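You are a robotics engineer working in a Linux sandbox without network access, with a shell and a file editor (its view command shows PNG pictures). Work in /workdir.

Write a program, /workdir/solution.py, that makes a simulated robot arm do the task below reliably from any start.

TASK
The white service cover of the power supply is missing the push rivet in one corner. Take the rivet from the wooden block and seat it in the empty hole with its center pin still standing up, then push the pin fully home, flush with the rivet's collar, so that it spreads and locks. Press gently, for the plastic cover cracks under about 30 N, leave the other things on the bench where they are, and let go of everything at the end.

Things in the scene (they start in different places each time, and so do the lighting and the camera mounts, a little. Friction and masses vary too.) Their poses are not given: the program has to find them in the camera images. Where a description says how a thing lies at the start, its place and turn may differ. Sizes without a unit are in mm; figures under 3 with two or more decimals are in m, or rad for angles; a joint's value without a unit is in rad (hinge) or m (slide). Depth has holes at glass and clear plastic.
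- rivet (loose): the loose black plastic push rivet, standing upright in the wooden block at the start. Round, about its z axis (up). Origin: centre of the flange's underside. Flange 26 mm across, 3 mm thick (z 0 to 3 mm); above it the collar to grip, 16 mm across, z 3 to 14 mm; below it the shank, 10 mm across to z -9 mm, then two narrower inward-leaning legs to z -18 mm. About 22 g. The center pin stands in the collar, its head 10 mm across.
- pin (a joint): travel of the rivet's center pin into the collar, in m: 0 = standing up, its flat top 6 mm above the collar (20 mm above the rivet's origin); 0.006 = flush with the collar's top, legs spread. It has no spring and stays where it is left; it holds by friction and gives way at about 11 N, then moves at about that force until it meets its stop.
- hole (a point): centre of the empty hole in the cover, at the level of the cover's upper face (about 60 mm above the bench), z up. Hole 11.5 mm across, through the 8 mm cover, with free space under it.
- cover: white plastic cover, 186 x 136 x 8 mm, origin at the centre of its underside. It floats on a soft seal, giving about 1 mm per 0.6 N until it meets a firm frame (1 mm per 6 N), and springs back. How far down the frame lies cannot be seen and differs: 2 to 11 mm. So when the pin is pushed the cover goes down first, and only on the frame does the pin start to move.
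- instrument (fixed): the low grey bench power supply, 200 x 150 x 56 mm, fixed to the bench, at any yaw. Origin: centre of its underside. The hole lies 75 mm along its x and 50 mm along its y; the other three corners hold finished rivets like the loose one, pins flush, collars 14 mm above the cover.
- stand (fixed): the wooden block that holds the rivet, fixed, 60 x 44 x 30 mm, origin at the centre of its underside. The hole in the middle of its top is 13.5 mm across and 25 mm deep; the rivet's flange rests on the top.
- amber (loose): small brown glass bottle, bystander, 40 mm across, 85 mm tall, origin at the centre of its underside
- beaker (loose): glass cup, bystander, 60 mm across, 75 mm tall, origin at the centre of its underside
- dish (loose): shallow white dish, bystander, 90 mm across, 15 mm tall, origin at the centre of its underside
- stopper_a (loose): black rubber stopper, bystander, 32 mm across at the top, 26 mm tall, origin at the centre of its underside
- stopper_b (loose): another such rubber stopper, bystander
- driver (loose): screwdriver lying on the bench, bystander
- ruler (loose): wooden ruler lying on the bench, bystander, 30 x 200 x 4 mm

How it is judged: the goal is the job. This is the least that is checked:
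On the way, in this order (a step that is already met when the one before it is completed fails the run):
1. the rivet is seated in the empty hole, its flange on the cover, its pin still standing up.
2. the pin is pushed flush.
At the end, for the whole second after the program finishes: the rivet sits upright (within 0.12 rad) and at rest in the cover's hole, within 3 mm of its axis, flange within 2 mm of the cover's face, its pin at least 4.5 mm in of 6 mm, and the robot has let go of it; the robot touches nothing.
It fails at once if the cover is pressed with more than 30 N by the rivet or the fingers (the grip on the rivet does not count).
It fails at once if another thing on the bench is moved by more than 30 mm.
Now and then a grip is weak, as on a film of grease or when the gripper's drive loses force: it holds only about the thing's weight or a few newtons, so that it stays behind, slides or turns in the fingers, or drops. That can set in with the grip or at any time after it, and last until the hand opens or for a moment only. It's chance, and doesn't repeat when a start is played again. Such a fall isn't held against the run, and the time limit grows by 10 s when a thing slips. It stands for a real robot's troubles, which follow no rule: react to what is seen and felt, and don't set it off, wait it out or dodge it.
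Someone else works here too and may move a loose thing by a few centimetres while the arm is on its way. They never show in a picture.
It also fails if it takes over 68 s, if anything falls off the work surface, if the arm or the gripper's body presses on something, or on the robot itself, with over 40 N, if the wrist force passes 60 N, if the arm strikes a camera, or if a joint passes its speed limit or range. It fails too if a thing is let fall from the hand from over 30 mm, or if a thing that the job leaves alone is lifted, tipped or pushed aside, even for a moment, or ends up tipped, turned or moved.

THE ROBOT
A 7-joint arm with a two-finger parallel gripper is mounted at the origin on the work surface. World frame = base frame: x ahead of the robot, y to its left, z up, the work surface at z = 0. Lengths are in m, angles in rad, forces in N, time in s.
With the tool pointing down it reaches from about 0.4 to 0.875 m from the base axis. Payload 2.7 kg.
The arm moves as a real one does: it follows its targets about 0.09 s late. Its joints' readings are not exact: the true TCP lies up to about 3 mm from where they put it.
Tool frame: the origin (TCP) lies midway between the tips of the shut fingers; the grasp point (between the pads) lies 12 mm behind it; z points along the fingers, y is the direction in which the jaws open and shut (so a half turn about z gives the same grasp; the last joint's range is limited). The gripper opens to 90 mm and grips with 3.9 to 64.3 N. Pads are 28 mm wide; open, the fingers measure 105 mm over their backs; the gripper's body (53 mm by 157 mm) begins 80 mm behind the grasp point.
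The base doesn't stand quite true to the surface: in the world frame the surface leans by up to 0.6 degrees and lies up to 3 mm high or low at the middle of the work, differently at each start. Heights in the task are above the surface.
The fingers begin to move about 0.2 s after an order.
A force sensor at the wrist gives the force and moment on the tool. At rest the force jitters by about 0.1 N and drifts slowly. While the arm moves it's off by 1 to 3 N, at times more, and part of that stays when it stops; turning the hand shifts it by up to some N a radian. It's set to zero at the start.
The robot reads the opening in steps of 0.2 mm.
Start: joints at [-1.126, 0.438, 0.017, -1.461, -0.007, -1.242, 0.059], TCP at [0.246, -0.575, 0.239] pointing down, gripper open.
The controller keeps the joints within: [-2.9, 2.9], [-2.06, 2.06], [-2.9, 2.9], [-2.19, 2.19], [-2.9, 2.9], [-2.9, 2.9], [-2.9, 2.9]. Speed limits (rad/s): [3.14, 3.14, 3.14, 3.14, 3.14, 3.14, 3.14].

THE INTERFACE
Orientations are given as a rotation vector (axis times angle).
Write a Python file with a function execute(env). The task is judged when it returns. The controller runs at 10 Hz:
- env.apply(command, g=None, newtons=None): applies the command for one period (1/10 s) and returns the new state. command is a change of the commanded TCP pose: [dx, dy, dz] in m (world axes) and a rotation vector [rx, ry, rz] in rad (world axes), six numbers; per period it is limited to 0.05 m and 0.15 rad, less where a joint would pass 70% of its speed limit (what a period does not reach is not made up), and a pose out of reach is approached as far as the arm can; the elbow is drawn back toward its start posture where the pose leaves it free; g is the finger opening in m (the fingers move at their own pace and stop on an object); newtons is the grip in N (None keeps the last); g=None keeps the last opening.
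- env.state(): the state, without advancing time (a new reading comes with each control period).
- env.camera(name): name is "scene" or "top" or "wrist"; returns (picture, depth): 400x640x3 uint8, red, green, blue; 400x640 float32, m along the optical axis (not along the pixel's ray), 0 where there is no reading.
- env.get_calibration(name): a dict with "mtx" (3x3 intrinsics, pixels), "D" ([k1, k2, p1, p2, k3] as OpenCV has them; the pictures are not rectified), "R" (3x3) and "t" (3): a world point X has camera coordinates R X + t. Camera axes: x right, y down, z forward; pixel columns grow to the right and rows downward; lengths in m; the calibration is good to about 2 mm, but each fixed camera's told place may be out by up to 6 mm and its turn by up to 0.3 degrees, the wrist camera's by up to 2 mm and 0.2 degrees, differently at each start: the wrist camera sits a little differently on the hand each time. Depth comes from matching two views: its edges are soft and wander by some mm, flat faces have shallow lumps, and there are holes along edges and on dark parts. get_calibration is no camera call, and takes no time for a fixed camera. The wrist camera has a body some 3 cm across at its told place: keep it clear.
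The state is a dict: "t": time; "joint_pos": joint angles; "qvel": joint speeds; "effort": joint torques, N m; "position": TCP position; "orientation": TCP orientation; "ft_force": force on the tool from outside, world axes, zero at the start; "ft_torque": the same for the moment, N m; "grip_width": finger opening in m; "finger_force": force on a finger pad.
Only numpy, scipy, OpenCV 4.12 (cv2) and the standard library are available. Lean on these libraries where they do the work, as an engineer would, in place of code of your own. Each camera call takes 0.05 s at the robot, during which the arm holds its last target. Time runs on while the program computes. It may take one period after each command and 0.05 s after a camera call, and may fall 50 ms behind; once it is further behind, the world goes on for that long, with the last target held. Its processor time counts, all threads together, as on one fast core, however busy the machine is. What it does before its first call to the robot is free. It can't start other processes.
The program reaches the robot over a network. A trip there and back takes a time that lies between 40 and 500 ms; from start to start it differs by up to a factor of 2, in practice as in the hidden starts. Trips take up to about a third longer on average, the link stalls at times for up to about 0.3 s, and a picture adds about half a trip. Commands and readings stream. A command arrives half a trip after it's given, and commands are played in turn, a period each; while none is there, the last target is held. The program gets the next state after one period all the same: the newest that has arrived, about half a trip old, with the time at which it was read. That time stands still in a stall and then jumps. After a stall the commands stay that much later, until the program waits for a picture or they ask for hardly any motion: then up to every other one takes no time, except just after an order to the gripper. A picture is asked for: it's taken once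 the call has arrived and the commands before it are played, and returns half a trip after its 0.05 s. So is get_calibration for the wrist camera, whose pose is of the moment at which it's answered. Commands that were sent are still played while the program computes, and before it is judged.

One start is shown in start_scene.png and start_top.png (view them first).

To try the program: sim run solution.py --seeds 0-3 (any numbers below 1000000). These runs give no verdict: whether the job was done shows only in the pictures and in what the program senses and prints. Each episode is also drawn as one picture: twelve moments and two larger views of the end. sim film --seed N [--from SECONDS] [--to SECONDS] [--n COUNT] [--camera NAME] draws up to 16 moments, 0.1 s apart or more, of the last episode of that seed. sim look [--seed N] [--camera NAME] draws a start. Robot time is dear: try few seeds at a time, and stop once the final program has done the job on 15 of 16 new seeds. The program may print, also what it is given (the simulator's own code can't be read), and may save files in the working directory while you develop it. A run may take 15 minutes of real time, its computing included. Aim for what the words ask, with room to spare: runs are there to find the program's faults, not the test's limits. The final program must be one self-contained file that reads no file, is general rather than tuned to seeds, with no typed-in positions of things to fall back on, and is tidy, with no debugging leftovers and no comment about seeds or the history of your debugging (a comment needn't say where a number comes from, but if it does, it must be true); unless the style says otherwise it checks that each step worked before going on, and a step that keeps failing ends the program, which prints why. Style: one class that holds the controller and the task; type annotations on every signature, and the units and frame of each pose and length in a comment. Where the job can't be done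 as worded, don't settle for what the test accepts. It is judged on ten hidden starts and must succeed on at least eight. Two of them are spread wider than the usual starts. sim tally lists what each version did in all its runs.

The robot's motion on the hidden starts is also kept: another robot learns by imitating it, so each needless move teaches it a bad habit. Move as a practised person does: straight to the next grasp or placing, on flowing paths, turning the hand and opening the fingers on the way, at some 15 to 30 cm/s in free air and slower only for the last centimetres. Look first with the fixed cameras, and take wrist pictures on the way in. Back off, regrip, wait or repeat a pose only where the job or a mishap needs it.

View /workdir/start_scene.png

View /workdir/start_top.png

```bash
cd /workdir; ls -la; sim --help; sim run --help; sim look --help; sim film --help; python3 -V; nproc
```

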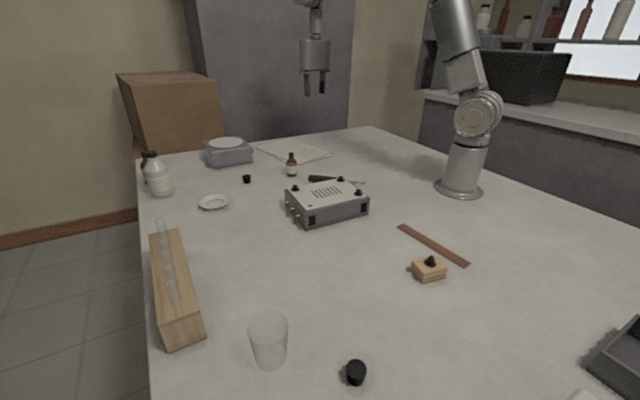

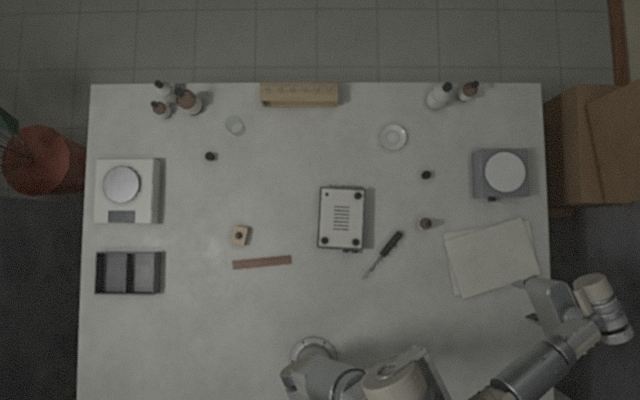

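```text
total 660
drwxr-xr-x  3 agent agent   4096 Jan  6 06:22 .
drwxr-xr-x 23 root  root    4096 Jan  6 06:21 ..
drwxr-xr-x  2 agent agent   4096 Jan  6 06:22 pics
-rw-r--r--  1 agent agent 322507 Jan  1  1970 start_scene.png
-rw-r--r--  1 agent agent 336641 Jan  1  1970 start_top.png
usage: sim [-h] {run,look,film,tally} ...

positional arguments:
  {run,look,film,tally}

options:
  -h, --help            show this help message and exit
usage: sim run [-h] [--seeds SEEDS] [--film] program

positional arguments:
  program

options:
  -h, --help     show this help message and exit
  --seeds SEEDS
  --film
usage: sim look [-h] [--seed SEED] [--camera CAMERA]

options:
  -h, --help       show this help message and exit
  --seed SEED
  --camera CAMERA
usage: sim film [-h] [--seed SEED] [--from START] [--to STOP] [--n N]
                [--camera CAMERA]

options:
  -h, --help       show this help message and exit
  --seed SEED
  --from START
  --to STOP
  --n N
  --camera CAMERA
Python 3.13.15
4
```

```bash
cd /workdir; mkdir -p data; cat > probe.py <<'E'
import numpy as np, pickle, time, os
def execute(env):
    d={'s':env.state()}
    for n in ('top','scene','wrist'):
        d[n]=env.camera(n)+(env.get_calibration(n),)
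        print(n,env.state()['t'],d[n][2])
    print(d['s'])
    pickle.dump(d,open('data/p_%d.pkl'%time.time_ns(),'wb'))
E
sim run probe.py --seeds 0-5; ls data pics; sim look --seed 0 --camera wrist
```

```text
seed 0: ran (1.86 s)
  peaks (forces smoothed over 0.04 s; joint_speed as a share of its limit): {'wrist_N': 0.03, 'joint_speed': 0.0}
  printed:
    top 0.1083 {'mtx': array([[374.6887275 ,   0.        , 320.17686828],
           [  0.        , 374.6887275 , 199.06591856],
           [  0.        ,   0.        ,   1.        ]]), 'D': array([-0.03442746,  0.        ,  0.        ,  0.        ,  0.        ]), 'R': array([[-0.00734229, -0.99996608, -0.0037315 ],
           [-0.99454702,  0.00769061, -0.10400517],
           [ 0.10403034,  0.00294752, -0.99456976]]), 't': array([-0.02855586,  0.55156968,  1.21400853])}
    scene 0.2583 {'mtx': array([[294.66748441,   0.        , 321.14205435],
           [  0.        , 294.66748441, 202.53170152],
           [  0.        ,   0.        ,   1.        ]]), 'D': array([-0.00188055,  0.        ,  0.        ,  0.        ,  0.        ]), 'R': array([[-0.87763025,  0.47920213,  0.01142219],
           [ 0.24579343,  0.47035825, -0.84755455],
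           [-0.41152247, -0.741032  , -0.53058536]]), 't': array([ 0.47617635, -0.07260507,  0.9966405 ])}
    wrist 0.5167 {'mtx': array([[311.72441347,   0.        , 315.51733882],
           [  0.        , 311.72441347, 204.34488359],
           [  0.        ,   0.        ,   1.        ]]), 'D': array([-0.05523905,  0.        ,  0.        ,  0.        ,  0.        ]), 'R': array([[-9.19219921e-01, -3.93744489e-01,  1.14790120e-04],
           [-3.80966306e-01,  8.89462085e-01,  2.52431916e-01],
           [-9.94957775e-02,  2.31996715e-01, -9.67614652e-01]]), 't': array([-0.00539398,  0.57124431,  0.58036858])}
    {'t': 0.0, 'joint_pos': array([-1.12591016,  0.43924736,  0.01658697, -1.46224324, -0.00727356,
           -1.24183704,  0.05852529]), 'qvel': array([-0.001684  , -0.00053649, -0.0012585 ,  0.0002566 ,  0.00029561,
            0.00119995,  0.00044855]), 'effort': array([-1.10783470e-01, -3.65293377e+01, -1.06307055e+00,  1.54059771e+01,
           -5.44720818e-01,  8.61551893e-03,  2.73238883e-02]), 'position': array([ 0.24544155, -0.57433535,  0.23763425]), 'orientation': array([-2.62090377e+00,  1.73038971e+00,  2.13712942e-03]), 'ft_force': array([0., 0., 0.]), 'ft_torque': array([-0.002121  , -0.00137194, -0.00319032]), 'finger_force': 0.0, 'grip_width': 0.08955}
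seed 1: ran (1.9 s)
  peaks (forces smoothed over 0.04 s; joint_speed as a share of its limit): {'wrist_N': 0.03, 'joint_speed': 0.0}
  printed:
    top 0.125 {'mtx': array([[374.6887275 ,   0.        , 320.17686828],
           [  0.        , 374.6887275 , 199.06591856],
           [  0.        ,   0.        ,   1.        ]]), 'D': array([-0.03442746,  0.        ,  0.        ,  0.        ,  0.        ]), 'R': array([[-2.00976749e-02, -9.99794884e-01, -2.50462789e-03],
           [-9.94286804e-01,  2.02494994e-02, -1.04803196e-01],
           [ 1.04832417e-01,  3.84017890e-04, -9.94489827e-01]]), 't': array([-0.0064999 ,  0.54753446,  1.23348081])}
    scene 0.2917 {'mtx': array([[294.66748441,   0.        , 321.14205435],
           [  0.        , 294.66748441, 202.53170152],
           [  0.        ,   0.        ,   1.        ]]), 'D': array([-0.00188055,  0.        ,  0.        ,  0.        ,  0.        ]), 'R': array([[-0.86367862,  0.50387098,  0.01316336],
           [ 0.24475408,  0.4420736 , -0.86294054],
           [-0.44062986, -0.74208151, -0.50513399]]), 't': array([ 0.46545606, -0.08318418,  0.97514817])}
    wrist 0.5667 {'mtx': array([[311.72441347,   0.        , 315.51733882],
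           [  0.        , 311.72441347, 204.34488359],
           [  0.        ,   0.        ,   1.        ]]), 'D': array([-0.05523905,  0.        ,  0.        ,  0.        ,  0.        ]), 'R': array([[-9.19226725e-01, -3.93728604e-01,  1.23042611e-04],
           [-3.80948032e-01,  8.89467184e-01,  2.52441528e-01],
           [-9.95028927e-02,  2.32004126e-01, -9.67612143e-01]]), 't': array([-0.00539918,  0.57123786,  0.58036748])}
    {'t': 0.0, 'joint_pos': array([-1.12590651,  0.43926491,  0.01655717, -1.46226855, -0.00727369,
           -1.24179324,  0.05849299]), 'qvel': array([-1.37268449e-03, -1.68835075e-05,  1.79876200e-03,  6.10218940e-04,
            1.13550177e-03,  1.81114385e-03,  9.29651178e-04]), 'effort': array([ 1.86944994e-01, -3.65860179e+01, -9.23672871e-01,  1.14735428e+01,
           -4.96864519e-01,  1.57096956e-02,  2.69089203e-02]), 'position': array([ 0.24542814, -0.57434141,  0.23761412]), 'orientation': array([-2.62092095e+00,  1.73038380e+00,  2.14588118e-03]), 'ft_force': array([0., 0., 0.]), 'ft_torque': array([ 0.00314824, -0.00720304,  0.00213109]), 'finger_force': 0.0, 'grip_width': 0.08955}
seed 2: ran (1.99 s)
  peaks (forces smoothed over 0.04 s; joint_speed as a share of its limit): {'wrist_N': 0.02, 'joint_speed': 0.0}
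  printed:
    top 0.2167 {'mtx': array([[374.6887275 ,   0.        , 320.17686828],
           [  0.        , 374.6887275 , 199.06591856],
           [  0.        ,   0.        ,   1.        ]]), 'D': array([-0.03442746,  0.        ,  0.        ,  0.        ,  0.        ]), 'R': array([[ 0.01451593, -0.99972955,  0.01816922],
           [-0.99374075, -0.01643713, -0.11049502],
           [ 0.11076379, -0.01645156, -0.99371059]]), 't': array([-0.04014042,  0.55301708,  1.2336234 ])}
    scene 0.375 {'mtx': array([[294.66748441,   0.        , 321.14205435],
           [  0.        , 294.66748441, 202.53170152],
           [  0.        ,   0.        ,   1.        ]]), 'D': array([-0.00188055,  0.        ,  0.        ,  0.        ,  0.        ]), 'R': array([[-0.87241337,  0.4883073 , -0.02123417],
           [ 0.2664228 ,  0.43867187, -0.85824581],
           [-0.40977287, -0.75440239, -0.51279941]]), 't': array([ 0.49488203, -0.08903712,  0.99780293])}
    wrist 0.6583 {'mtx': array([[311.72441347,   0.        , 315.51733882],
           [  0.        , 311.72441347, 204.34488359],
           [  0.        ,   0.        ,   1.        ]]), 'D': array([-0.05523905,  0.        ,  0.        ,  0.        ,  0.        ]), 'R': array([[-9.19218355e-01, -3.93748147e-01,  1.12977320e-04],
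           [-3.80970232e-01,  8.89460310e-01,  2.52432247e-01],
           [-9.94952183e-02,  2.31997314e-01, -9.67614566e-01]]), 't': array([-0.00539447,  0.57124527,  0.58036781])}
    {'t': 0.0, 'joint_pos': array([-1.12586851,  0.43926263,  0.01657658, -1.46224473, -0.00728537,
           -1.24178106,  0.05850398]), 'qvel': array([ 0.00091519,  0.00063383,  0.00087133, -0.00070098,  0.00048053,
           -0.00044087,  0.00037642]), 'effort': array([-1.80588529e-01, -3.65112704e+01, -1.12184550e+00,  1.54076425e+01,
           -5.41624937e-01,  1.14940734e-02, -4.70219699e-03]), 'position': array([ 0.2454643 , -0.57434437,  0.23762499]), 'orientation': array([-2.62098088e+00,  1.73033264e+00,  2.09602243e-03]), 'ft_force': array([0., 0., 0.]), 'ft_torque': array([ 0.00079287,  0.00413648, -0.00225288]), 'finger_force': 0.0, 'grip_width': 0.08955}
seed 3: ran (1.84 s)
  peaks (forces smoothed over 0.04 s; joint_speed as a share of its limit): {'wrist_N': 0.02, 'joint_speed': 0.0}
  printed:
    top 0.1167 {'mtx': array([[374.6887275 ,   0.        , 320.17686828],
           [  0.        , 374.6887275 , 199.06591856],
           [  0.        ,   0.        ,   1.        ]]), 'D': array([-0.03442746,  0.        ,  0.        ,  0.        ,  0.        ]), 'R': array([[ 0.02344943, -0.99967295, -0.01020386],
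           [-0.99566494, -0.02243405, -0.09026655],
           [ 0.09000811,  0.01227632, -0.99586537]]), 't': array([-0.01894041,  0.52977489,  1.24331835])}
    scene 0.2917 {'mtx': array([[294.66748441,   0.        , 321.14205435],
           [  0.        , 294.66748441, 202.53170152],
           [  0.        ,   0.        ,   1.        ]]), 'D': array([-0.00188055,  0.        ,  0.        ,  0.        ,  0.        ]), 'R': array([[-0.8705268 ,  0.491915  , -0.01423832],
           [ 0.26756296,  0.44881892, -0.85262632],
           [-0.41302925, -0.7460437 , -0.52232713]]), 't': array([ 0.4910256 , -0.09099547,  0.98816084])}
    wrist 0.5083 {'mtx': array([[311.72441347,   0.        , 315.51733882],
           [  0.        , 311.72441347, 204.34488359],
           [  0.        ,   0.        ,   1.        ]]), 'D': array([-0.05523905,  0.        ,  0.        ,  0.        ,  0.        ]), 'R': array([[-9.19214670e-01, -3.93756750e-01,  1.08584814e-04],
           [-3.80979403e-01,  8.89455906e-01,  2.52433925e-01],
           [-9.94941434e-02,  2.31999599e-01, -9.67614128e-01]]), 't': array([-0.0053909 ,  0.57124662,  0.58036567])}
    {'t': 0.0, 'joint_pos': array([-1.12587864,  0.4392663 ,  0.01656528, -1.46224602, -0.00724296,
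           -1.24179839,  0.0585091 ]), 'qvel': array([ 7.23250881e-05,  8.91976737e-04, -1.85974300e-04, -1.50330737e-03,
            1.03068605e-04,  3.28734450e-04, -2.17442886e-05]), 'effort': array([-2.79039765e-01, -3.67772157e+01, -1.19710734e+00,  1.53373035e+01,
           -5.52594039e-01,  1.43817782e-02,  3.29749663e-02]), 'position': array([ 0.24546098, -0.57433652,  0.23762089]), 'orientation': array([-2.62091204e+00,  1.73036098e+00,  2.09853767e-03]), 'ft_force': array([0., 0., 0.]), 'ft_torque': array([-0.00209529, -0.00291284, -0.00445423]), 'finger_force': 0.0, 'grip_width': 0.08955}
seed 4: ran (1.93 s)
  peaks (forces smoothed over 0.04 s; joint_speed as a share of its limit): {'wrist_N': 0.02, 'joint_speed': 0.0}
  printed:
    top 0.1417 {'mtx': array([[374.6887275 ,   0.        , 320.17686828],
           [  0.        , 374.6887275 , 199.06591856],
           [  0.        ,   0.        ,   1.        ]]), 'D': array([-0.03442746,  0.        ,  0.        ,  0.        ,  0.        ]), 'R': array([[ 0.0119152 , -0.99985721, -0.01198257],
           [-0.99386533, -0.01052439, -0.11009518],
           [ 0.10995335,  0.01322087, -0.99384882]]), 't': array([-0.01904817,  0.55217028,  1.23731413])}
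    scene 0.3 {'mtx': array([[294.66748441,   0.        , 321.14205435],
           [  0.        , 294.66748441, 202.53170152],
           [  0.        ,   0.        ,   1.        ]]), 'D': array([-0.00188055,  0.        ,  0.        ,  0.        ,  0.        ]), 'R': array([[-0.85671973,  0.51577628, -0.00247813],
           [ 0.25644296,  0.42178089, -0.86967689],
           [-0.44751348, -0.74570484, -0.4936152 ]]), 't': array([ 0.45103035, -0.07435464,  1.02576932])}
    wrist 0.575 {'mtx': array([[311.72441347,   0.        , 315.51733882],
           [  0.        , 311.72441347, 204.34488359],
           [  0.        ,   0.        ,   1.        ]]), 'D': array([-0.05523905,  0.        ,  0.        ,  0.        ,  0.        ]), 'R': array([[-9.19226020e-01, -3.93730249e-01,  1.22689137e-04],
           [-3.80949556e-01,  8.89466117e-01,  2.52442989e-01],
           [-9.95035689e-02,  2.32005426e-01, -9.67611762e-01]]), 't': array([-0.00539881,  0.57123785,  0.58036664])}
    {'t': 0.0, 'joint_pos': array([-1.12590131,  0.43926828,  0.01656447, -1.46224233, -0.00726976,
           -1.24180095,  0.05847349]), 'qvel': array([-4.75047795e-04, -6.93014343e-04, -5.91352996e-04, -6.09066292e-05,
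            6.47680842e-04,  3.17712858e-04, -1.99381779e-06]), 'effort': array([ 1.55485513e-01, -3.67299345e+01, -9.89828957e-01,  1.14314407e+01,
           -5.32225637e-01,  4.24464903e-02, -1.18653532e-02]), 'position': array([ 0.24544052, -0.57434708,  0.23762231]), 'orientation': array([-2.62094823e+00,  1.73034560e+00,  2.11988045e-03]), 'ft_force': array([0., 0., 0.]), 'ft_torque': array([ 0.00827337, -0.00594228,  0.00888465]), 'finger_force': 0.0, 'grip_width': 0.08955}
seed 5: ran (2.06 s)
  peaks (forces smoothed over 0.04 s; joint_speed as a share of its limit): {'wrist_N': 0.02, 'joint_speed': 0.0}
  printed:
    top 0.1167 {'mtx': array([[374.6887275 ,   0.        , 320.17686828],
           [  0.        , 374.6887275 , 199.06591856],
           [  0.        ,   0.        ,   1.        ]]), 'D': array([-0.03442746,  0.        ,  0.        ,  0.        ,  0.        ]), 'R': array([[-0.01616603, -0.99983972,  0.0076932 ],
           [-0.99490225,  0.01531926, -0.09967365],
           [ 0.09953982, -0.00926531, -0.99499044]]), 't': array([-0.02095791,  0.53960725,  1.22558738])}
    scene 0.475 {'mtx': array([[294.66748441,   0.        , 321.14205435],
           [  0.        , 294.66748441, 202.53170152],
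           [  0.        ,   0.        ,   1.        ]]), 'D': array([-0.00188055,  0.        ,  0.        ,  0.        ,  0.        ]), 'R': array([[-0.89072645,  0.45380193,  0.0258883 ],
           [ 0.21219688,  0.46551854, -0.85922347],
           [-0.40196875, -0.75983965, -0.51094503]]), 't': array([ 0.50656445, -0.04505027,  0.97383875])}
    wrist 0.7167 {'mtx': array([[311.72441347,   0.        , 315.51733882],
           [  0.        , 311.72441347, 204.34488359],
           [  0.        ,   0.        ,   1.        ]]), 'D': array([-0.05523905,  0.        ,  0.        ,  0.        ,  0.        ]), 'R': array([[-9.19218998e-01, -3.93746644e-01,  1.14264564e-04],
           [-3.80967518e-01,  8.89458819e-01,  2.52441597e-01],
           [-9.94996654e-02,  2.32005581e-01, -9.67612126e-01]]), 't': array([-0.00539493,  0.57123766,  0.58036917])}
    {'t': 0.0, 'joint_pos': array([-1.12588379,  0.43924482,  0.01656658, -1.46228053, -0.00726136,
           -1.24182609,  0.05846873]), 'qvel': array([-0.00074212, -0.00131557,  0.00054076, -0.00043015,  0.00067713,
           -0.0017385 , -0.00087816]), 'effort': array([-1.40963317e-01, -3.64680376e+01, -1.07194251e+00,  1.14237416e+01,
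           -5.59492395e-01,  9.35848339e-03,  3.94050782e-02]), 'position': array([ 0.24544265, -0.57431791,  0.23762086]), 'orientation': array([-2.62094418e+00,  1.73030204e+00,  2.16732173e-03]), 'ft_force': array([0., 0., 0.]), 'ft_torque': array([-0.00069919,  0.00187152,  0.00300007]), 'finger_force': 0.0, 'grip_width': 0.08955}
6 run
data:
p_1799216564190290228.pkl
p_1799216564298887972.pkl
p_1799216564598551874.pkl
p_1799216564762560294.pkl
p_1799216580324811847.pkl
p_1799216580575867481.pkl

pics:
picture: /workdir/pics/look_1.png
```

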